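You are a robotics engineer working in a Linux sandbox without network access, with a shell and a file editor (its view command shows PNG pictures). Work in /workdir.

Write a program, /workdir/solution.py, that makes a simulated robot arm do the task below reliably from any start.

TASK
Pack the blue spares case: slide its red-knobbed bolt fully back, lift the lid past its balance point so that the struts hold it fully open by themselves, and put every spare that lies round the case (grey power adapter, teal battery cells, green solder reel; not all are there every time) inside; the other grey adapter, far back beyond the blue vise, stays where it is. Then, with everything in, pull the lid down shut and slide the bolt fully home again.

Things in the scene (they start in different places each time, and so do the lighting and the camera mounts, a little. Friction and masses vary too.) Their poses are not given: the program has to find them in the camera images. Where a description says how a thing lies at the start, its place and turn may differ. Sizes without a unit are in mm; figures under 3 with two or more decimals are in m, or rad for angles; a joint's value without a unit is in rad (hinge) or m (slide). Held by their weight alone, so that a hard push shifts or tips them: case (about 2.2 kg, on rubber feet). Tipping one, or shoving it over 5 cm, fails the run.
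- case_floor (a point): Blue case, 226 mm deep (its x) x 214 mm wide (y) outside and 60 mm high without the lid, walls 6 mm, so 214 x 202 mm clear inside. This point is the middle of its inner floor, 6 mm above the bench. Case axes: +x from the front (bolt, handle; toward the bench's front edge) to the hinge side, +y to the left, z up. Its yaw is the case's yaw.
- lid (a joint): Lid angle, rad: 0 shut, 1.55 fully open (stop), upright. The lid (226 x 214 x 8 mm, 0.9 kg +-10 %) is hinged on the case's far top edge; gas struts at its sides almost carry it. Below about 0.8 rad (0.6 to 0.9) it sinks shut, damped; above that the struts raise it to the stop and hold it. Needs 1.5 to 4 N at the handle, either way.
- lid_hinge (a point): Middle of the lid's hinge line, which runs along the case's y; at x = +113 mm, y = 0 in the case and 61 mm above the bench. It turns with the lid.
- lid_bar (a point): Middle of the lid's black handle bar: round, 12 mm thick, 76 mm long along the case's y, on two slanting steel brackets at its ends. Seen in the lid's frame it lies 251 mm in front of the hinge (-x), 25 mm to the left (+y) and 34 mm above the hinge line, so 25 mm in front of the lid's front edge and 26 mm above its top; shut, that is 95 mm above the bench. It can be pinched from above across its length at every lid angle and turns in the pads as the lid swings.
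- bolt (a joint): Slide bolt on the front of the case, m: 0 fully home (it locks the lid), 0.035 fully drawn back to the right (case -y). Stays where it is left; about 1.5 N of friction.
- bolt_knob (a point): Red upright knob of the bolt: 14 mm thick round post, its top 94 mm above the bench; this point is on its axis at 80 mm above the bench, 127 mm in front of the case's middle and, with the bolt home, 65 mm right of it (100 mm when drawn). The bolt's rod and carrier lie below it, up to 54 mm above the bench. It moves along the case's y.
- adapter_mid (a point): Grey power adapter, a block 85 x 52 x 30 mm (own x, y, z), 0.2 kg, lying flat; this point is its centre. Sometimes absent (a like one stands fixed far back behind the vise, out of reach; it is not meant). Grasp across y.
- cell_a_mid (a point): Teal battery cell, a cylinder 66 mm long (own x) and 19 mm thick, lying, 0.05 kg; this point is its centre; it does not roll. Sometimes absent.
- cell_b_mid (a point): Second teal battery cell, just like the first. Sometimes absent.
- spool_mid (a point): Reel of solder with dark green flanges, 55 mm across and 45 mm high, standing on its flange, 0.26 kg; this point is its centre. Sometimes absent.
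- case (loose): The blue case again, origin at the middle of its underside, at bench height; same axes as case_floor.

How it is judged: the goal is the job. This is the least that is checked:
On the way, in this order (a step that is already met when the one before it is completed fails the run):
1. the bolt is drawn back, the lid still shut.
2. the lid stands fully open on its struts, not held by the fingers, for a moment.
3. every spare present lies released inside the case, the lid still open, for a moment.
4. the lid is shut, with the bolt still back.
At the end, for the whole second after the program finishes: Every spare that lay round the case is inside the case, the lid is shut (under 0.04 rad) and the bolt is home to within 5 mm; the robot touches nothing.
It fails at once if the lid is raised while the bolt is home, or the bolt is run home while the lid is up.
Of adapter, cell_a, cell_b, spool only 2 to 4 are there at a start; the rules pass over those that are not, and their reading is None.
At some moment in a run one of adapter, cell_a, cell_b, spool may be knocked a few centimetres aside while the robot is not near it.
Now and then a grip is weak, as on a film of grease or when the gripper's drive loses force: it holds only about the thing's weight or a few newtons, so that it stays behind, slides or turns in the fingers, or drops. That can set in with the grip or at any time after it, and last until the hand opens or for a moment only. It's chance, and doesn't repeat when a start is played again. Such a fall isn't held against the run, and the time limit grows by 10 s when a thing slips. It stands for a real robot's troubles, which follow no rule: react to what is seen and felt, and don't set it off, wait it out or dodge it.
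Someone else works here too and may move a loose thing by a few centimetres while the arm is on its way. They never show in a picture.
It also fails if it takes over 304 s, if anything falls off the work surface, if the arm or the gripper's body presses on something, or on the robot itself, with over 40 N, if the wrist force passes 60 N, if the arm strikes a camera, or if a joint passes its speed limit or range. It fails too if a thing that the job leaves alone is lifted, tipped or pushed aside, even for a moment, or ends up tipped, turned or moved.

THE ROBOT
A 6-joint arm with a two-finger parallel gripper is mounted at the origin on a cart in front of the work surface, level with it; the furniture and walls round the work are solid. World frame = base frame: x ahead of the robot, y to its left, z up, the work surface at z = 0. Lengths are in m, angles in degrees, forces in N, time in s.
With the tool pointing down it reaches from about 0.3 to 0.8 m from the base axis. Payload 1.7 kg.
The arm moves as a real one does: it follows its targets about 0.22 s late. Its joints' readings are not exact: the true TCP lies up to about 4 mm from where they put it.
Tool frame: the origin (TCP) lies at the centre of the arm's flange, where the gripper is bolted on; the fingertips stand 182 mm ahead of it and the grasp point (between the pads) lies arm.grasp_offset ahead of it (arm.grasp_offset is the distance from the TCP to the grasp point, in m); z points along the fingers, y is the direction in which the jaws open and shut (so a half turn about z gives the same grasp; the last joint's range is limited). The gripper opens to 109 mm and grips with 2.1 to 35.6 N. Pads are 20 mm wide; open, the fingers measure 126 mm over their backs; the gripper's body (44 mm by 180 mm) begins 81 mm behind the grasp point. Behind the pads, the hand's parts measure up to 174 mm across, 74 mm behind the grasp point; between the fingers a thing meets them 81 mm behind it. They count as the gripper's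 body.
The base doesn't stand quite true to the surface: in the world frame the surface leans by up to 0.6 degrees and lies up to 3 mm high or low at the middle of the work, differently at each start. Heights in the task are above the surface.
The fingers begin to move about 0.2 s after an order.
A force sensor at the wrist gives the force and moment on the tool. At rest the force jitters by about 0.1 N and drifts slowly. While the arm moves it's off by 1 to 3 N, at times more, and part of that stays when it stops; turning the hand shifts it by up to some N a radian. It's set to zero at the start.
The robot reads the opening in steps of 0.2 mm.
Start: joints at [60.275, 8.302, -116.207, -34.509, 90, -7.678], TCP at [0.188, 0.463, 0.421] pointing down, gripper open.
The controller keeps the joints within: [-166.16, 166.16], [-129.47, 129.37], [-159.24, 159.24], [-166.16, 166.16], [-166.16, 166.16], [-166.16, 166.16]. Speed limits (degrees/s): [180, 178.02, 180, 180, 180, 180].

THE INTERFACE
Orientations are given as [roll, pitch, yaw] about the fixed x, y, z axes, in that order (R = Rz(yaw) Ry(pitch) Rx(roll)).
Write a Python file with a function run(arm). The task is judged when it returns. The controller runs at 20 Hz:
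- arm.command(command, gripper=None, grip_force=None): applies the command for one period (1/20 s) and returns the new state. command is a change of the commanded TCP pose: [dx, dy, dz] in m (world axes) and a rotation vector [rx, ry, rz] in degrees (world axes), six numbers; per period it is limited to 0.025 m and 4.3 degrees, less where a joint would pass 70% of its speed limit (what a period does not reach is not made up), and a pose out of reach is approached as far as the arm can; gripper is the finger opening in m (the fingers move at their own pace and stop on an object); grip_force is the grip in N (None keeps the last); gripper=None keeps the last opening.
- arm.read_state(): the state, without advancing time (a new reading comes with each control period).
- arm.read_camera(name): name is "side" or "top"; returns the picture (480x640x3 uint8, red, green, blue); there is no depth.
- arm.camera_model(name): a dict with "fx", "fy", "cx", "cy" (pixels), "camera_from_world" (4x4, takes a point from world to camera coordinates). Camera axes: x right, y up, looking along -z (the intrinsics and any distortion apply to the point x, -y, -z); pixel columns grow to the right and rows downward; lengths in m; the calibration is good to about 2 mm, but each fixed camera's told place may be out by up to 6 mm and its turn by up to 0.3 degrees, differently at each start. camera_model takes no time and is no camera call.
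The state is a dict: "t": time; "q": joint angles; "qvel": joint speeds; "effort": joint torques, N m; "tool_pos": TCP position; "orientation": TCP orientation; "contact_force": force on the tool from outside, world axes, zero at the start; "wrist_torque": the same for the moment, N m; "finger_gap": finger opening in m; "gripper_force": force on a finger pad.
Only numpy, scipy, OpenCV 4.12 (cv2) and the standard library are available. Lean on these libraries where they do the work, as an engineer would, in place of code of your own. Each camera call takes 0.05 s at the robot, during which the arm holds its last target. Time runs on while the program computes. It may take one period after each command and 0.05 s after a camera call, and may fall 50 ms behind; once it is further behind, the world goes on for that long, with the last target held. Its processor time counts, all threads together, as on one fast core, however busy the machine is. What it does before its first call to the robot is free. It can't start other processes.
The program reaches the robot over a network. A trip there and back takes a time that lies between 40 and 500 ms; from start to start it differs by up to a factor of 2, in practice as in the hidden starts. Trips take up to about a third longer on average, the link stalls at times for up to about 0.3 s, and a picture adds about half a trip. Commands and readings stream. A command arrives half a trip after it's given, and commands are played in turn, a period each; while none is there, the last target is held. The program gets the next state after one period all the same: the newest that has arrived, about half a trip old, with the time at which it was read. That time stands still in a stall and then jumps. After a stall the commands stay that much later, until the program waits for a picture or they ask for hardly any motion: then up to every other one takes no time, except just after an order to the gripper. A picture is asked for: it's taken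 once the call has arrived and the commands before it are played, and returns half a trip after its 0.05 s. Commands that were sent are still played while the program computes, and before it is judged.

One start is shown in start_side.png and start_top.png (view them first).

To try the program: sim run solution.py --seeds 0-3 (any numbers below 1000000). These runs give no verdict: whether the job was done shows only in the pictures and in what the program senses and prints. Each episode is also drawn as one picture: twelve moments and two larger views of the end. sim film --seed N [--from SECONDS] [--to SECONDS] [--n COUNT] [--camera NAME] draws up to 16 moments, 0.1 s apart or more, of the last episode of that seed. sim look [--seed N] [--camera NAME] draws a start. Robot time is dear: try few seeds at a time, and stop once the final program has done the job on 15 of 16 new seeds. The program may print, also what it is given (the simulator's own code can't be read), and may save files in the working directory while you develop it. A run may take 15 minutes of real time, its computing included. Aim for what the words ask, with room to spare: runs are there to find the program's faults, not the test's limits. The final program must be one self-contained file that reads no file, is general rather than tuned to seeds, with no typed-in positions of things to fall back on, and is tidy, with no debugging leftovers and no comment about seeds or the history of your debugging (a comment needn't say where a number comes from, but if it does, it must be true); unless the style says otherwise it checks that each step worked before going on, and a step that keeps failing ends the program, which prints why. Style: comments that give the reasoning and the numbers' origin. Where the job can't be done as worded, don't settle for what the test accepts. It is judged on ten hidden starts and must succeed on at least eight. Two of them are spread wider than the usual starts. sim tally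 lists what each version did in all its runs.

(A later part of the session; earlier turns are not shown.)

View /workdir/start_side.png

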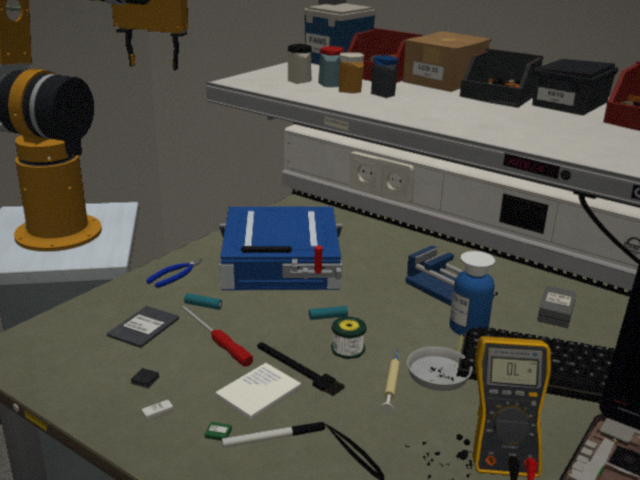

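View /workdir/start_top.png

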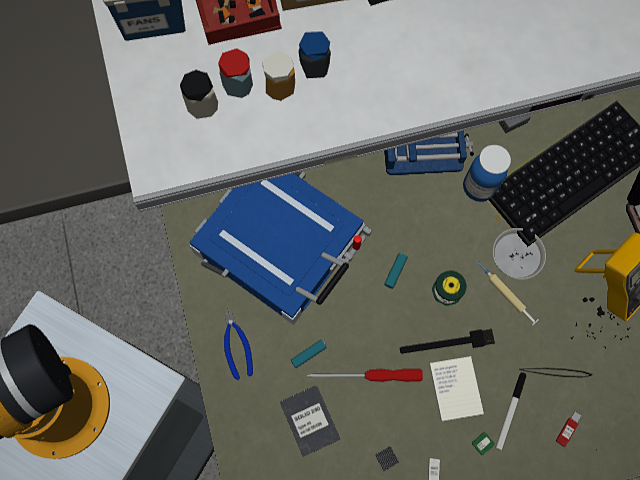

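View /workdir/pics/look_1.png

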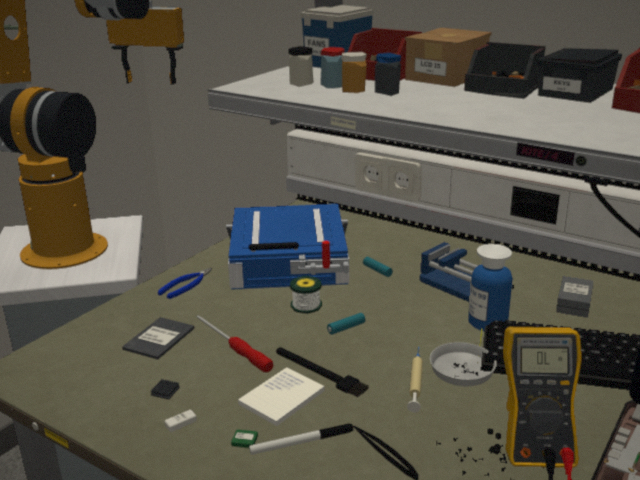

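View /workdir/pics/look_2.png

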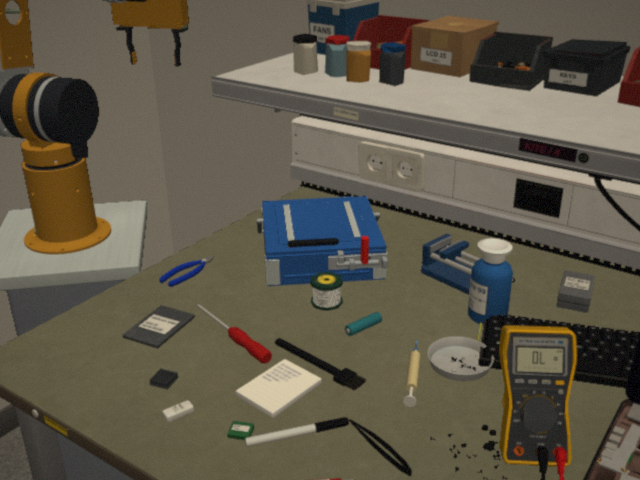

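```bash
cd /workdir; mkdir -p data; cat > grab.py <<'E'
import numpy as np, cv2, pickle, os, time
def run(arm):
    s=arm.read_state(); 
    d={'s':s}
    for c in ('side','top'):
        d[c]=[arm.read_camera(c) for _ in range(2)]; d[c+'_m']=arm.camera_model(c)
    n=len([f for f in os.listdir('/workdir/data') if f.startswith('g')])
    k=int(abs(d['top_m']['camera_from_world'][0][3])*1e6)
    pickle.dump(d,open('/workdir/data/g%d.pkl'%k,'wb'))
    print(k,arm.grasp_offset,arm.read_state()['t'])
    if n==0: print(s,d['side_m'],d['top_m'])
E
time sim run grab.py --seeds 0-11; ls data pics
```

```text
seed 0: ran (1.94 s)
  peaks (forces smoothed over 0.04 s; joint_speed as a share of its limit): {'wrist_N': 0.02, 'joint_speed': 0.0}
  printed:
    434292 0.1708 0.6083
seed 1: ran (1.86 s)
  peaks (forces smoothed over 0.04 s; joint_speed as a share of its limit): {'wrist_N': 0.01, 'joint_speed': 0.0}
  printed:
    430037 0.1708 0.5333
    {'t': 0.0, 'q': array([  60.27577027,    8.34330088, -116.2596408 ,  -34.48938465,
             90.00088059,   -7.67659555]), 'qvel': array([-0.02178269,  0.01109699, -0.06773072, -0.09375535,  0.10531487,
            0.08957198]), 'effort': array([ -0.08398705, -17.20723118,  13.04924374,  -3.23048543,
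             0.05872425,   0.06185469]), 'tool_pos': array([0.18761593, 0.46336912, 0.41995774]), 'orientation': array([-1.79983958e+02,  1.12421685e-01,  6.79523807e+01]), 'contact_force': array([0., 0., 0.]), 'wrist_torque': array([0.01316571, 0.00877663, 0.00496098]), 'gripper_force': 0.0, 'finger_gap': 0.108843} {'fx': 730.8203795441872, 'fy': 730.8203795441872, 'cx': 323.80784559377923, 'cy': 239.14754811032861, 'camera_from_world': array([[ 0.9848467 , -0.17246222, -0.01826938, -0.52969253],
           [ 0.09371203,  0.44056484,  0.89281615,  0.00856837],
           [-0.1459282 , -0.88099909,  0.45005061, -1.50203098],
           [ 0.        ,  0.        ,  0.        ,  1.        ]])} {'fx': 763.9817795194424, 'fy': 763.9817795194424, 'cx': 319.4523658791354, 'cy': 225.84953669688903, 'camera_from_world': array([[ 0.4396965 , -0.89805718, -0.01266032, -0.43003731],
           [ 0.8616646 ,  0.41781786,  0.28803186, -0.33141102],
           [-0.25337937, -0.13755556,  0.95753713, -1.29404627],
           [ 0.        ,  0.        ,  0.        ,  1.        ]])}
seed 2: ran (2.02 s)
  peaks (forces smoothed over 0.04 s; joint_speed as a share of its limit): {'wrist_N': 0.02, 'joint_speed': 0.0}
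  printed:
    430403 0.1708 0.6833
seed 3: ran (1.92 s)
  peaks (forces smoothed over 0.04 s; joint_speed as a share of its limit): {'wrist_N': 0.02, 'joint_speed': 0.0}
  printed:
    444870 0.1708 0.5917
seed 4: ran (1.93 s)
  peaks (forces smoothed over 0.04 s; joint_speed as a share of its limit): {'wrist_N': 0.01, 'joint_speed': 0.0}
  printed:
    432355 0.1708 0.6
seed 5: ran (2.32 s)
  peaks (forces smoothed over 0.04 s; joint_speed as a share of its limit): {'wrist_N': 0.02, 'joint_speed': 0.0}
  printed:
    428202 0.1708 0.9417
seed 6: ran (2.08 s)
  peaks (forces smoothed over 0.04 s; joint_speed as a share of its limit): {'wrist_N': 0.07, 'joint_speed': 0.0}
  printed:
    458826 0.1708 0.7417
seed 7: ran (1.99 s)
  peaks (forces smoothed over 0.04 s; joint_speed as a share of its limit): {'wrist_N': 0.01, 'joint_speed': 0.0}
  printed:
    431764 0.1708 0.65
seed 8: ran (1.87 s)
  peaks (forces smoothed over 0.04 s; joint_speed as a share of its limit): {'wrist_N': 0.07, 'joint_speed': 0.0}
  printed:
    421127 0.1708 0.55
seed 9: ran (1.87 s)
  peaks (forces smoothed over 0.04 s; joint_speed as a share of its limit): {'wrist_N': 0.02, 'joint_speed': 0.0}
  printed:
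    438866 0.1708 0.5417
seed 10: ran (2.23 s)
  peaks (forces smoothed over 0.04 s; joint_speed as a share of its limit): {'wrist_N': 0.07, 'joint_speed': 0.0}
  printed:
    428673 0.1708 0.875
seed 11: ran (1.97 s)
  peaks (forces smoothed over 0.04 s; joint_speed as a share of its limit): {'wrist_N': 0.06, 'joint_speed': 0.0}
  printed:
    438586 0.1708 0.6333
12 run
data:
g421127.pkl
g428202.pkl
g428673.pkl
g430037.pkl
g430403.pkl
g431764.pkl
g432355.pkl
g434292.pkl
g438586.pkl
g438866.pkl
g444870.pkl
g458826.pkl

pics:
look_1.png
look_2.png
look_3.png
look_4.png

real	0m15.363s
user	0m0.035s
sys	0m0.008s
```

```bash
cd /workdir; i=0; for k in 434292 430037 430403 444870 432355 428202 458826 431764 421127 438866 428673 438586; do mv data/g$k.pkl data/s$i.pkl; i=$((i+1)); done
cat > ortho.py <<'E'
import numpy as np, cv2, pickle
def proj(m,P):
    P=np.asarray(P,float);T=m['camera_from_world'];c=P@T[:3,:3].T+T[:3,3]
    return np.stack([m['cx']+m['fx']*c[...,0]/-c[...,2], m['cy']-m['fy']*c[...,1]/-c[...,2]],-1)
def ortho(im,m,z,x0,x1,y0,y1,res):
    X,Y=np.meshgrid(np.arange(x0,x1,res),np.arange(y1,y0,-res))
    uv=proj(m,np.stack([X,Y,np.full_like(X,z)],-1)).astype(np.float32)
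    return cv2.remap(im,uv[...,0],uv[...,1],cv2.INTER_CUBIC)
def load(i): return pickle.load(open(f'data/s{i}.pkl','rb'))
if __name__=='__main__':
    d=load(1)
    for c in('side','top'): print(np.linalg.inv(d[c+'_m']['camera_from_world'])[:3,3])
    o=ortho(d['top'][0],d['top_m'],0,0,1.1,-.7,.5,.001)
    for x in np.arange(0,1.1,.1):
        cv2.line(o,(int(x*1000),0),(int(x*1000),1200),(255,255,0),1);cv2.putText(o,'%.1f'%x,(int(x*1000),15),0,.5,(255,255,0))
    for y in np.arange(-.7,.5,.1):
        cv2.line(o,(0,int((.5-y)*1000)),(1100,int((.5-y)*1000)),(255,255,0),1);cv2.putText(o,'%.1f'%y,(0,int((.5-y)*1000)),0,.5,(255,255,0))
    cv2.imwrite('pics/o.png',o[...,::-1])
    ims=[load(i)['top'][0][120:440,130:560] for i in range(12)]
    cv2.imwrite('pics/m.png',np.vstack([np.hstack(ims[i:i+4]) for i in (0,4,8)])[...,::-1])
    ims=[load(i)['side'][0][160:420,130:560] for i in range(12)]
    cv2.imwrite('pics/m2.png',np.vstack([np.hstack(ims[i:i+4]) for i in (0,4,8)])[...,::-1])
E
python3 ortho.py
```

View /workdir/pics/o.png

View /workdir/pics/m.png

View /workdir/pics/m2.png

```text
[ 0.30167429 -1.4184148   0.65866283]
[ 0.14676641 -0.4257319   1.32910987]
```

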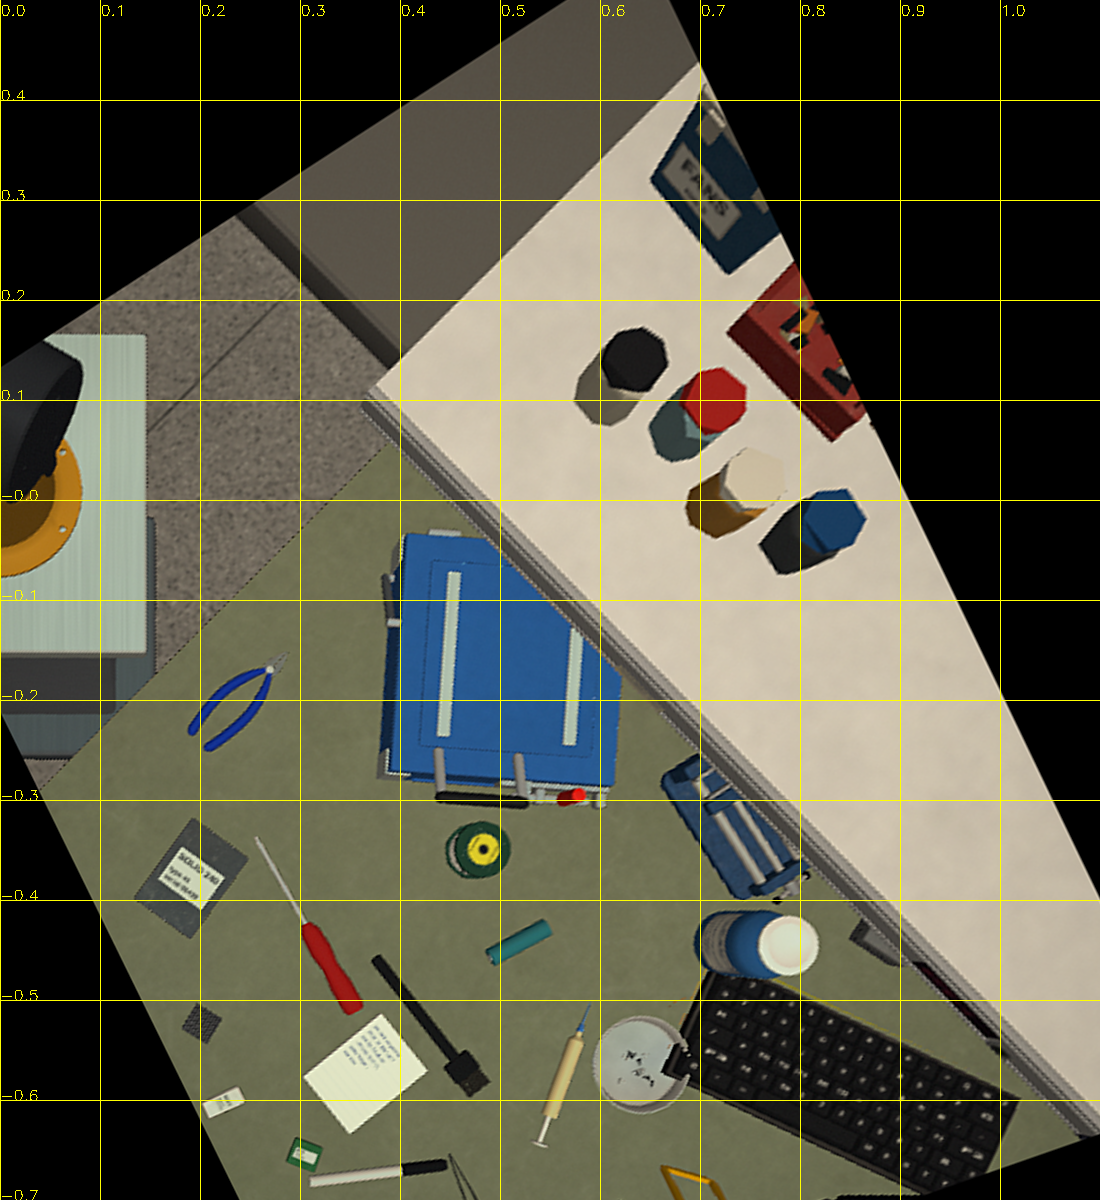

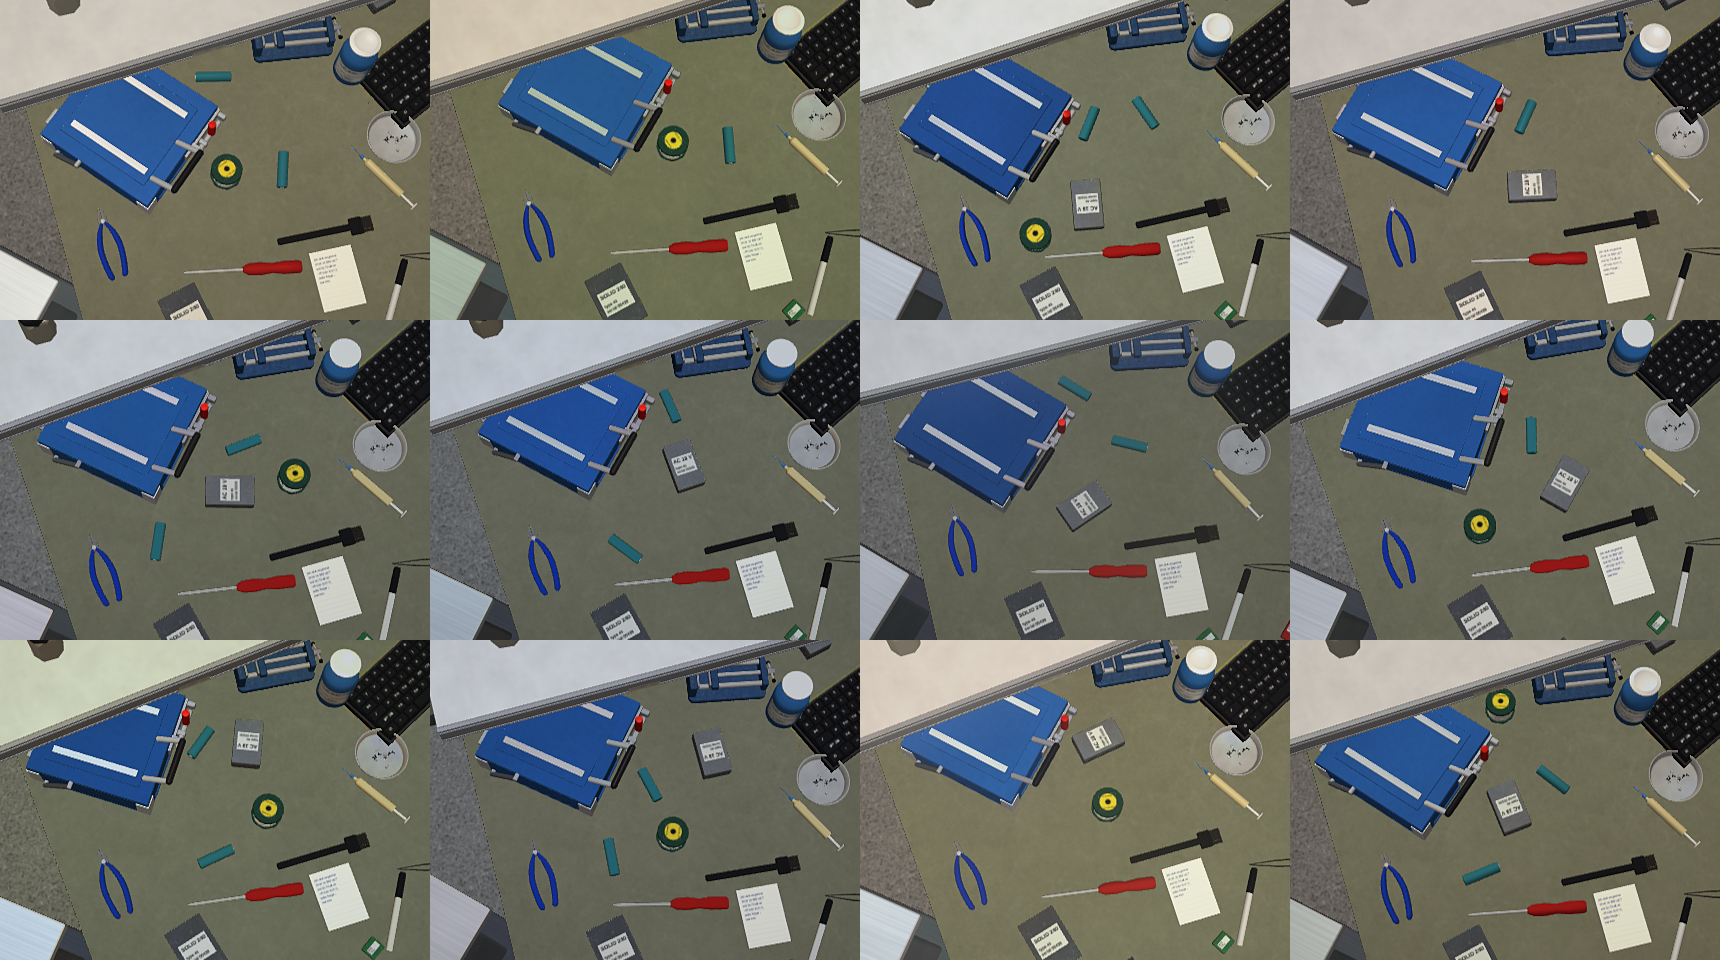

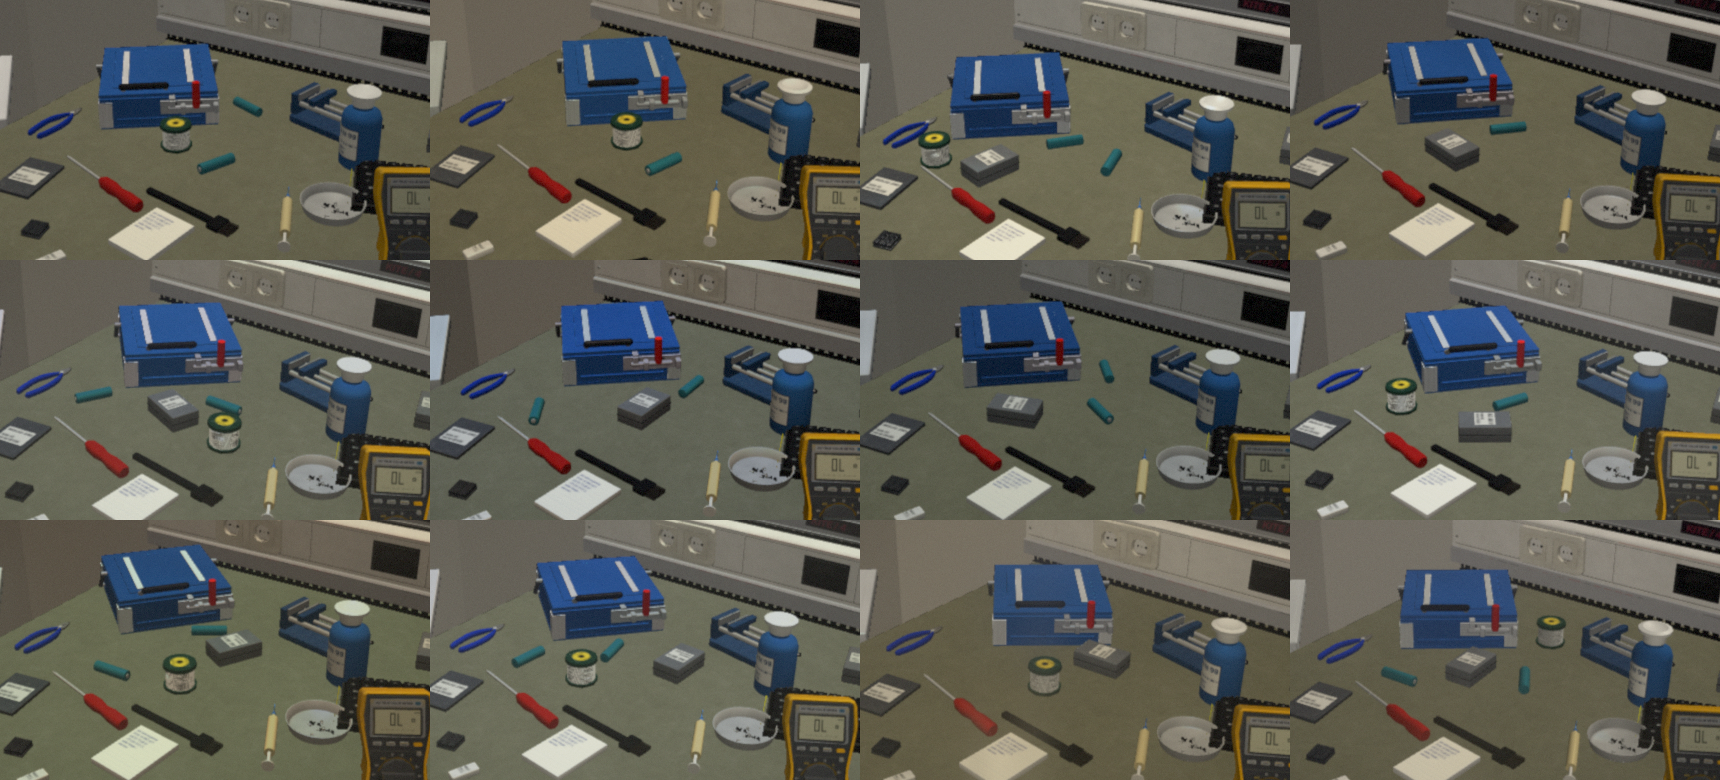

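```bash
cd /workdir; cat > z.py <<'E'
from ortho import *
d=load(2)
def crop(im,x0,y0,w,h,k):
    o=cv2.resize(im[y0:y0+h,x0:x0+w],None,fx=k,fy=k,interpolation=cv2.INTER_CUBIC)
    for x in range((x0//20+1)*20,x0+w,20): cv2.putText(o,str(x),(int((x-x0+.5)*k),12),0,.4,(255,255,0)); cv2.line(o,(int((x-x0+.5)*k),0),(int((x-x0+.5)*k),8),(255,255,0))
    for y in range((y0//20+1)*20,y0+h,20): cv2.putText(o,str(y),(8,int((y-y0+.5)*k)),0,.4,(255,255,0)); cv2.line(o,(0,int((y-y0+.5)*k)),(8,int((y-y0+.5)*k)),(255,255,0))
    return o
if __name__=='__main__':
    a=crop(d['top'][0],100,150,300,260,4); b=crop(d['side'][0],180,70,230,260,4)
    cv2.imwrite('pics/z.png',np.hstack([a,b])[...,::-1])
E
python3 z.py
```

View /workdir/pics/z.png

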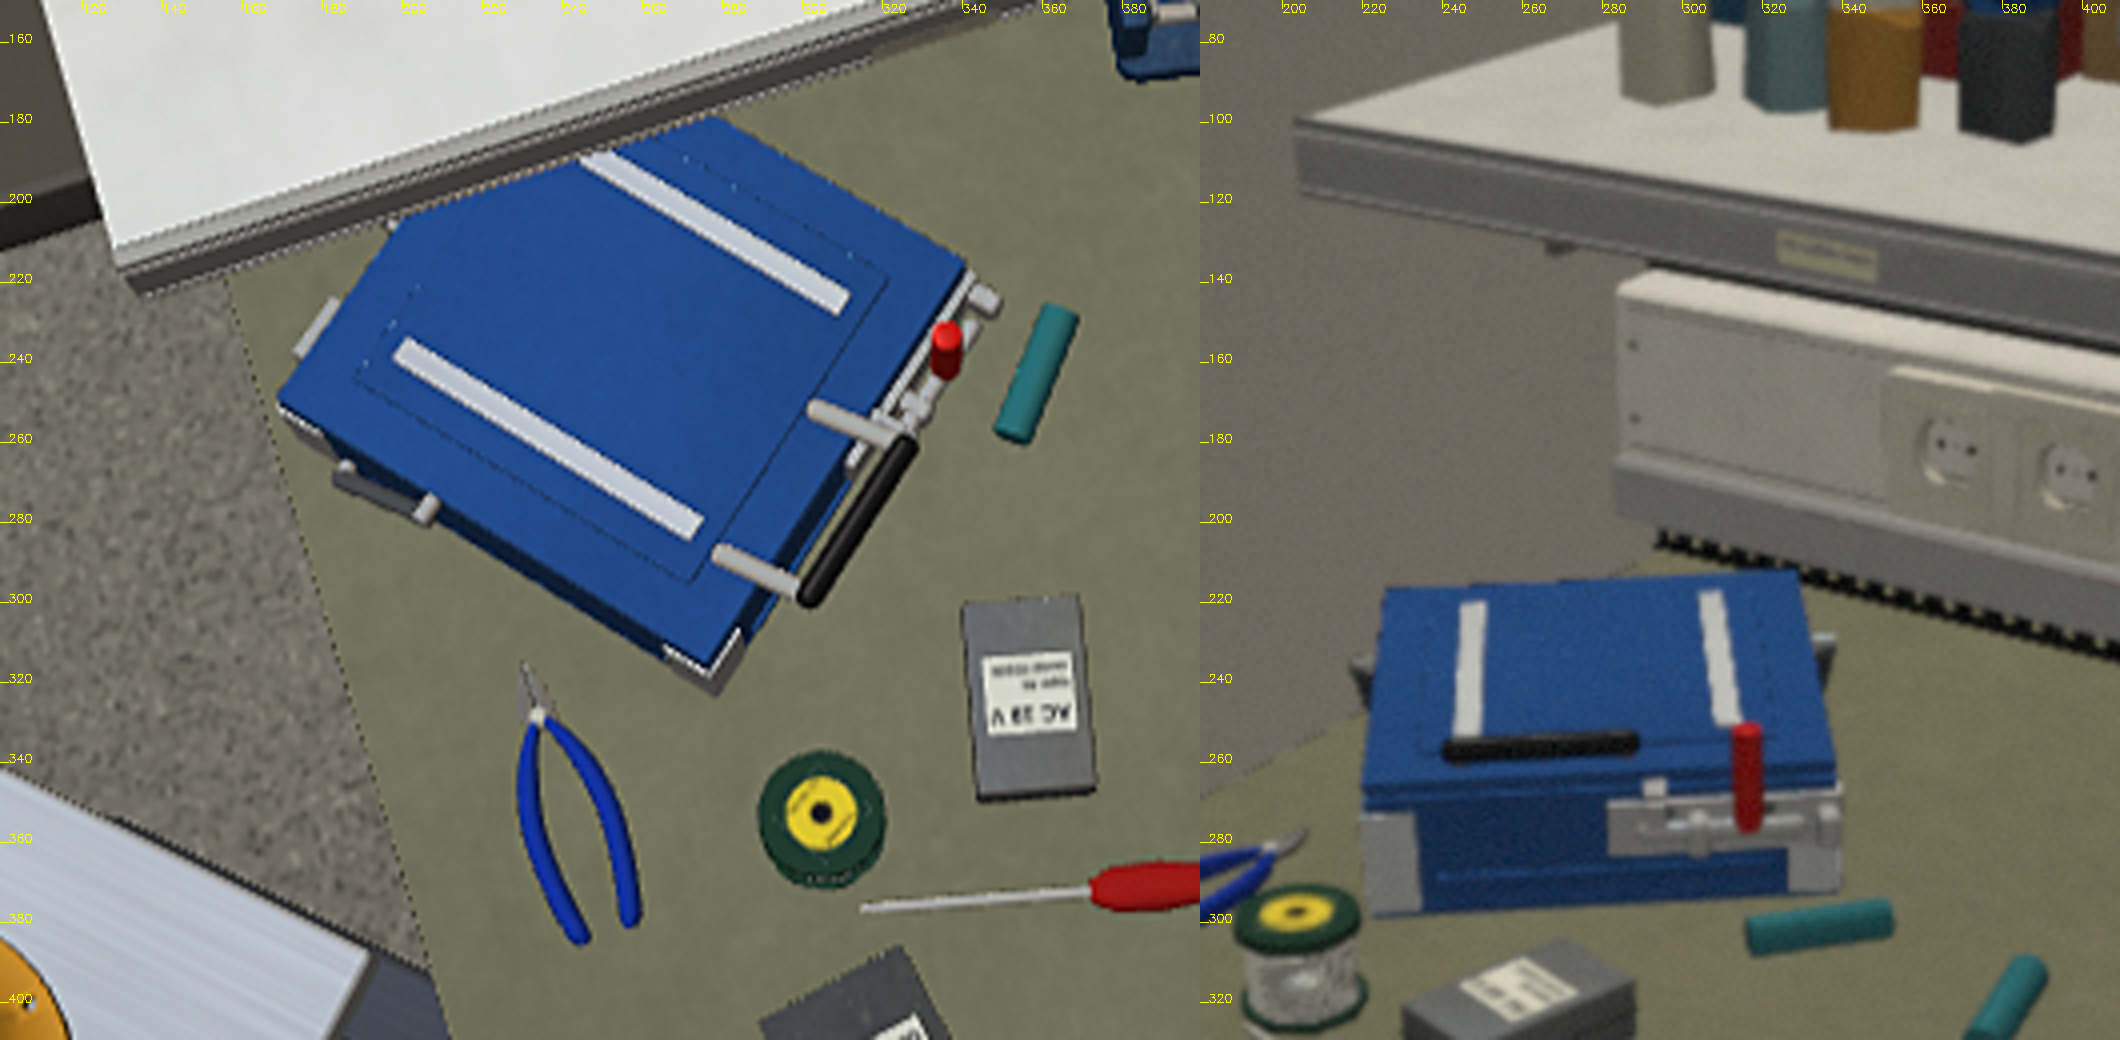

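```bash
cd /workdir; cat >> ortho.py <<'E'
def ray(m,uv):
    T=np.linalg.inv(m['camera_from_world']);d=T[:3,:3]@np.array([(uv[0]-m['cx'])/m['fx'],-(uv[1]-m['cy'])/m['fy'],-1]);return T[:3,3],d/np.linalg.norm(d)
def tri(d,a,b):
    A=0;B=0;R=[ray(d['top_m'],a),ray(d['side_m'],b)]
    for o,v in R: M=np.eye(3)-np.outer(v,v);A=A+M;B=B+M@o
    p=np.linalg.solve(A,B);return p,np.linalg.norm(np.cross(p-R[0][0],R[0][1]))*2
def onz(m,uv,z):
    o,v=ray(m,uv);return o+v*(z-o[2])/v[2]
E
cat > t.py <<'E'
from ortho import *
np.set_printoptions(precision=4,suppress=True)
d=load(2)
for n,a,b in [('shelf top',(128.5,216),(203,99)),('shelf bot',(135,223),(205,118)),('knob',(336,232.5),(316,251)),('bar l',(302,298),(242,256.5)),('bar r',(325.5,261),(287,255)),('lid fl',(275,316),(220.5,264)),('lid fr',(340.5,215),(338,259)),('lid bl',(169,249),(226,216.5)),('s1',(272,281.5),(246.5,254)),('s1b',(199,237.5),(247.5,220)),('s2',(310,225),(311.5,251)),('spool',(304.5,352.5),(203.5,297.5))]: print(n,tri(d,a,b))
print(onz(d['top_m'],(350,151),.36),onz(d['top_m'],(135,223),.36))
E
python3 t.py
```

```text
shelf top (array([ 0.317 , -0.0259,  0.3219]), np.float64(0.005486030781426376))
shelf bot (array([ 0.3183, -0.0252,  0.2848]), np.float64(0.006510077711046739))
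knob (array([ 0.4884, -0.2752,  0.0988]), np.float64(0.004672948492288834))
bar l (array([ 0.3588, -0.2733,  0.1001]), np.float64(0.005524392354318253))
bar r (array([ 0.4354, -0.2808,  0.0985]), np.float64(0.0031979164419731923))
lid fl (array([ 0.3188, -0.2418,  0.0738]), np.float64(0.0001644029313315335))
lid fr (array([ 0.5292, -0.2652,  0.0741]), np.float64(0.0035148866516118175))
lid bl (array([ 0.3431, -0.021 ,  0.0751]), np.float64(0.003976621648868598))
s1 (array([ 0.369 , -0.2102,  0.0743]), np.float64(0.0028359747710893944))
s1b (array([ 0.3839, -0.0596,  0.0793]), np.float64(0.0030253462872396612))
s2 (array([ 0.4881, -0.2248,  0.0758]), np.float64(0.004663935299091051))
spool (array([ 0.2863, -0.3118,  0.0475]), np.float64(0.003687310503540282))
[ 0.5317 -0.2764  0.36  ] [ 0.3074 -0.0543  0.36  ]
```

```bash
cd /workdir; cat > t.py <<'E'
from ortho import *
d=load(2)
o=np.hstack([cv2.resize(d[c][0],None,fx=1.6,fy=1.6,interpolation=cv2.INTER_CUBIC) for c in('top','side')])
cv2.imwrite('pics/z.png',o[...,::-1])
for i in range(12):
    d=load(i); print(i,[np.linalg.inv(d[c+'_m']['camera_from_world'])[:3,3].round(3) for c in('top','side')], d['top_m']['fx'],d['side_m']['fx'], d['top_m'].keys())
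E
python3 t.py
```

View /workdir/pics/z.png

```text
0 [array([ 0.136, -0.423,  1.332]), array([ 0.279, -1.427,  0.629])] 763.9817795194424 730.8203795441872 dict_keys(['fx', 'fy', 'cx', 'cy', 'camera_from_world'])
1 [array([ 0.147, -0.426,  1.329]), array([ 0.302, -1.418,  0.659])] 763.9817795194424 730.8203795441872 dict_keys(['fx', 'fy', 'cx', 'cy', 'camera_from_world'])
2 [array([ 0.12 , -0.443,  1.352]), array([ 0.3  , -1.428,  0.642])] 763.9817795194424 730.8203795441872 dict_keys(['fx', 'fy', 'cx', 'cy', 'camera_from_world'])
3 [array([ 0.124, -0.438,  1.343]), array([ 0.272, -1.428,  0.64 ])] 763.9817795194424 730.8203795441872 dict_keys(['fx', 'fy', 'cx', 'cy', 'camera_from_world'])
4 [array([ 0.145, -0.425,  1.328]), array([ 0.29 , -1.416,  0.664])] 763.9817795194424 730.8203795441872 dict_keys(['fx', 'fy', 'cx', 'cy', 'camera_from_world'])
5 [array([ 0.111, -0.439,  1.352]), array([ 0.308, -1.434,  0.63 ])] 763.9817795194424 730.8203795441872 dict_keys(['fx', 'fy', 'cx', 'cy', 'camera_from_world'])
6 [array([ 0.129, -0.448,  1.356]), array([ 0.286, -1.431,  0.661])] 763.9817795194424 730.8203795441872 dict_keys(['fx', 'fy', 'cx', 'cy', 'camera_from_world'])
7 [array([ 0.13 , -0.427,  1.32 ]), array([ 0.277, -1.448,  0.617])] 763.9817795194424 730.8203795441872 dict_keys(['fx', 'fy', 'cx', 'cy', 'camera_from_world'])
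8 [array([ 0.116, -0.42 ,  1.346]), array([ 0.309, -1.414,  0.651])] 763.9817795194424 730.8203795441872 dict_keys(['fx', 'fy', 'cx', 'cy', 'camera_from_world'])
9 [array([ 0.117, -0.428,  1.355]), array([ 0.301, -1.441,  0.646])] 763.9817795194424 730.8203795441872 dict_keys(['fx', 'fy', 'cx', 'cy', 'camera_from_world'])
10 [array([ 0.134, -0.437,  1.36 ]), array([ 0.298, -1.406,  0.632])] 763.9817795194424 730.8203795441872 dict_keys(['fx', 'fy', 'cx', 'cy', 'camera_from_world'])
11 [array([ 0.108, -0.425,  1.321]), array([ 0.281, -1.424,  0.639])] 763.9817795194424 730.8203795441872 dict_keys(['fx', 'fy', 'cx', 'cy', 'camera_from_world'])
```

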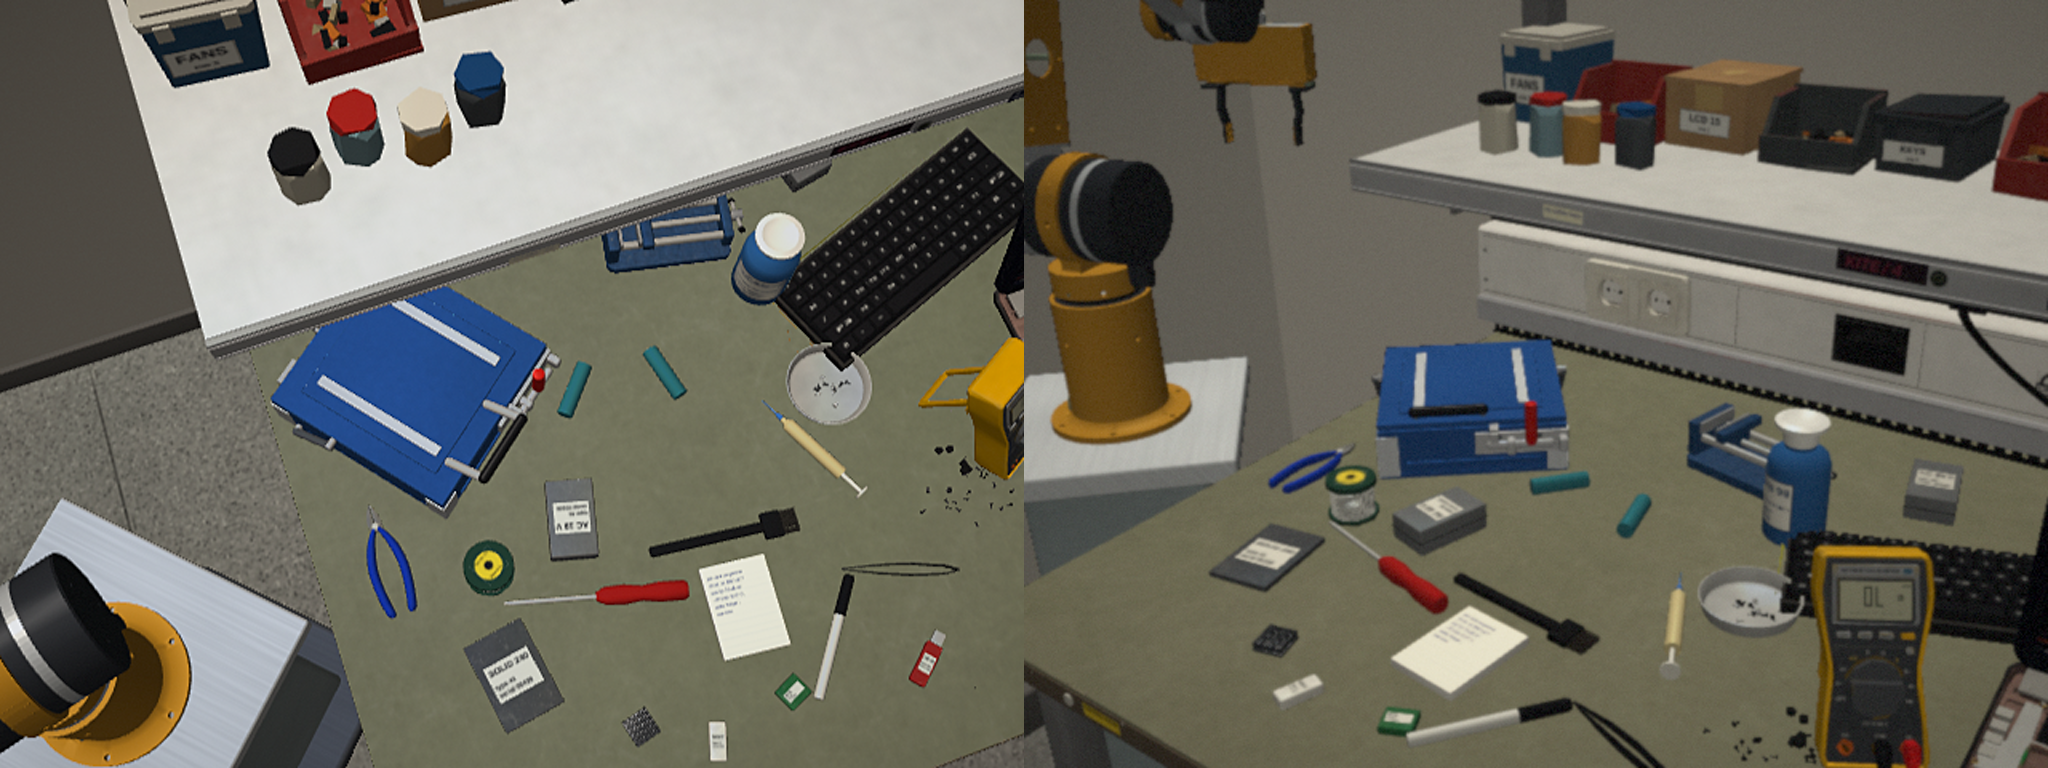

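```bash
cd /workdir; cat > t.py <<'E'
from ortho import *
np.set_printoptions(precision=4,suppress=True)
d=load(2)
f=lambda p:((p[0]%1024+.5)/1.6-.5,(p[1]+.5)/1.6-.5)
for n,a,b in [('black',(293,150),(1497,95)),('red',(352,111),(1548,96)),('blue',(479,74),(1636,105)),('disp',(872,138),(1883,267)),('bottle',(779,235),(1802,421)),('dish',(829,385),(1751,603))]: print(n,tri(d,f(a),f(b)))
for z in (.32,):
    print(onz(d['side_m'],f((1350,158)),z),onz(d['side_m'],f((2040,272)),z),onz(d['top_m'],f((206,345)),z),onz(d['top_m'],f((1020,85)),z))
print(onz(d['side_m'],f((1495,330)),0),onz(d['side_m'],f((2040,462)),0))
print('vise',onz(d['side_m'],f((1690,470)),0),onz(d['top_m'],f((608,270)),0),onz(d['top_m'],f((735,255)),0), tri(d,f((604,235)),f((1692,420))))
print('ad',onz(d['side_m'],f((1935,478)),0.03))
E
python3 t.py
```

```text
black (array([ 0.4963, -0.0304,  0.3894]), np.float64(0.004985794551739496))
red (array([ 0.5525, -0.0598,  0.3908]), np.float64(0.0048054045923860865))
blue (array([ 0.6355, -0.1461,  0.3917]), np.float64(0.0022775036018933565))
disp (array([ 0.7789, -0.4908,  0.3034]), np.float64(0.003943762302626651))
bottle (array([ 0.7321, -0.4491,  0.1335]), np.float64(0.004145648764607893))
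dish (array([ 0.6432, -0.5707,  0.013 ]), np.float64(0.0033829872616588366))
[ 0.3155 -0.0168  0.32  ] [ 0.874  -0.5804  0.32  ] [ 0.3209 -0.0244  0.32  ] [ 0.8842 -0.5982  0.32  ]
[0.5114 0.1956 0.    ] [ 1.0683 -0.3528  0.    ]
vise [ 0.6687 -0.2887  0.    ] [ 0.6722 -0.2828  0.    ] [ 0.7549 -0.4122  0.    ] (array([ 0.6814, -0.2668,  0.0548]), np.float64(0.011944540607358804))
ad [ 0.9031 -0.4132  0.03  ]
```

```bash
cd /workdir; cat > probe.py <<'E'
import numpy as np, cv2, pickle
from scipy.spatial.transform import Rotation as R
def run(arm):
    log=[];s=arm.read_state();cp=np.array(s['tool_pos']);cr=R.from_euler('xyz',s['orientation'],degrees=True)
    pics=[]
    def go(p,yaw,v=.2,g=None,guard=None):
        nonlocal cp,cr,s
        p=np.array(p);r=R.from_euler('xyz',[180,0,yaw],degrees=True);dr=(r*cr.inv()).as_rotvec(degrees=True);dp=p-cp
        n=int(max(np.linalg.norm(dp)/v,np.linalg.norm(dr)/50,.2)*20*1.5)
        u=np.linspace(0,1,n+1);w=np.diff(u*u*(3-2*u));f0=s['contact_force']
        for k in w:
            s=arm.command(np.r_[dp*k,dr*k],gripper=g);cp=cp+dp*k;cr=R.from_rotvec(dr*k,degrees=True)*cr;log.append((cp.copy(),s))
            if guard and np.linalg.norm(s['contact_force']-f0)>guard: print('contact',s['tool_pos'],s['contact_force']);return True
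    def wait(n):
        nonlocal s
        for _ in range(n): s=arm.command(np.zeros(6));log.append((cp.copy(),s))
    def snap():
        wait(20);pics.append((s,arm.read_camera('top'),arm.read_camera('side')));print(s['t'],cp.round(4),s['tool_pos'].round(4),s['q'].round(1),s['contact_force'].round(2))
    snap()
    go([.188,.463,.58],68,g=0);snap()
    go([.33,.25,.58],40);go([.38,-.03,.58],0);snap()
    go([.38,-.03,.525],0);snap()
    hit=go([.38,-.03,.47],0,v=.015,guard=4)
    if hit: go(cp+[0,0,.01],0)
    snap()
    go([.38,-.03,.58],0);go([.3,-.35,.58],-45);snap()
    go([.3,-.35,.35],-45,g=.1);snap()
    pickle.dump((log,pics,arm.camera_model('top'),arm.camera_model('side')),open('/workdir/data/probe.pkl','wb'))
E
sim run probe.py --seeds 2; ls pics
```

```text
seed 2: ran (26.79 s)
  peaks (forces smoothed over 0.04 s; joint_speed as a share of its limit): {'wrist_N': 1.05, 'joint_speed': 0.25}
  printed:
    0.9667 [0.1876 0.4634 0.42  ] [0.1876 0.4634 0.42  ] [  60.3    8.3 -116.3  -34.5   90.    -7.7] [-0.08  0.08  0.05]
    3.5167 [0.188 0.463 0.58 ] [0.1881 0.4631 0.5807] [ 60.2   0.1 -91.6  -1.9  90.   -7.8] [ 0.43 -0.01  0.01]
    8.8417 [ 0.38 -0.03  0.58] [ 0.38   -0.0299  0.5808] [ -14.6  -19.3 -107.1    2.1   90.   -14.6] [-0.06 -0.31  0.12]
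    10.575 [ 0.38  -0.03   0.525] [ 0.3801 -0.0299  0.526 ] [ -14.6  -18.7 -117.6   -9.    90.   -14.6] [ 0.07 -0.23 -0.17]
    17.4167 [ 0.38 -0.03  0.47] [ 0.3801 -0.0299  0.4708] [ -14.6  -16.1 -127.2  -21.2   90.   -14.6] [-0.01 -0.07  0.09]
    21.975 [ 0.3  -0.35  0.58] [ 0.3001 -0.3499  0.5809] [-57.7  -6.1 -97.5  -1.5  90.  -12.7] [-0.07 -0.34  0.19]
    25.0417 [ 0.3  -0.35  0.35] [ 0.3001 -0.3499  0.3509] [ -57.7   12.1 -130.5  -52.7   90.   -12.7] [-0.19 -0.09  0.17]
seed 2 drawn, picture: /workdir/pics/film_13_2.png
1 run
film_13_2.png
look_1.png
look_2.png
look_3.png
look_4.png
m.png
m2.png
o.png
z.png
```

View /workdir/pics/film_13_2.png

```bash
cd /workdir; cat > t.py <<'E'
from ortho import *
log,pics,mt,ms=pickle.load(open('data/probe.pkl','rb'))
rows=[]
for i in (4,6):
    s,a,b=pics[i];a=a.copy();b=b.copy()
    for im,m in((a,mt),(b,ms)):
        for dz in(0,.182):
            u=proj(m,s['tool_pos']-[0,0,dz]);cv2.circle(im,(int(u[0]),int(u[1])),2,(255,0,255),-1)
    rows.append(np.hstack([a,b]))
cv2.imwrite('pics/z.png',cv2.resize(np.vstack(rows),None,fx=1.5,fy=1.5)[...,::-1])
E
python3 t.py
```

View /workdir/pics/z.png

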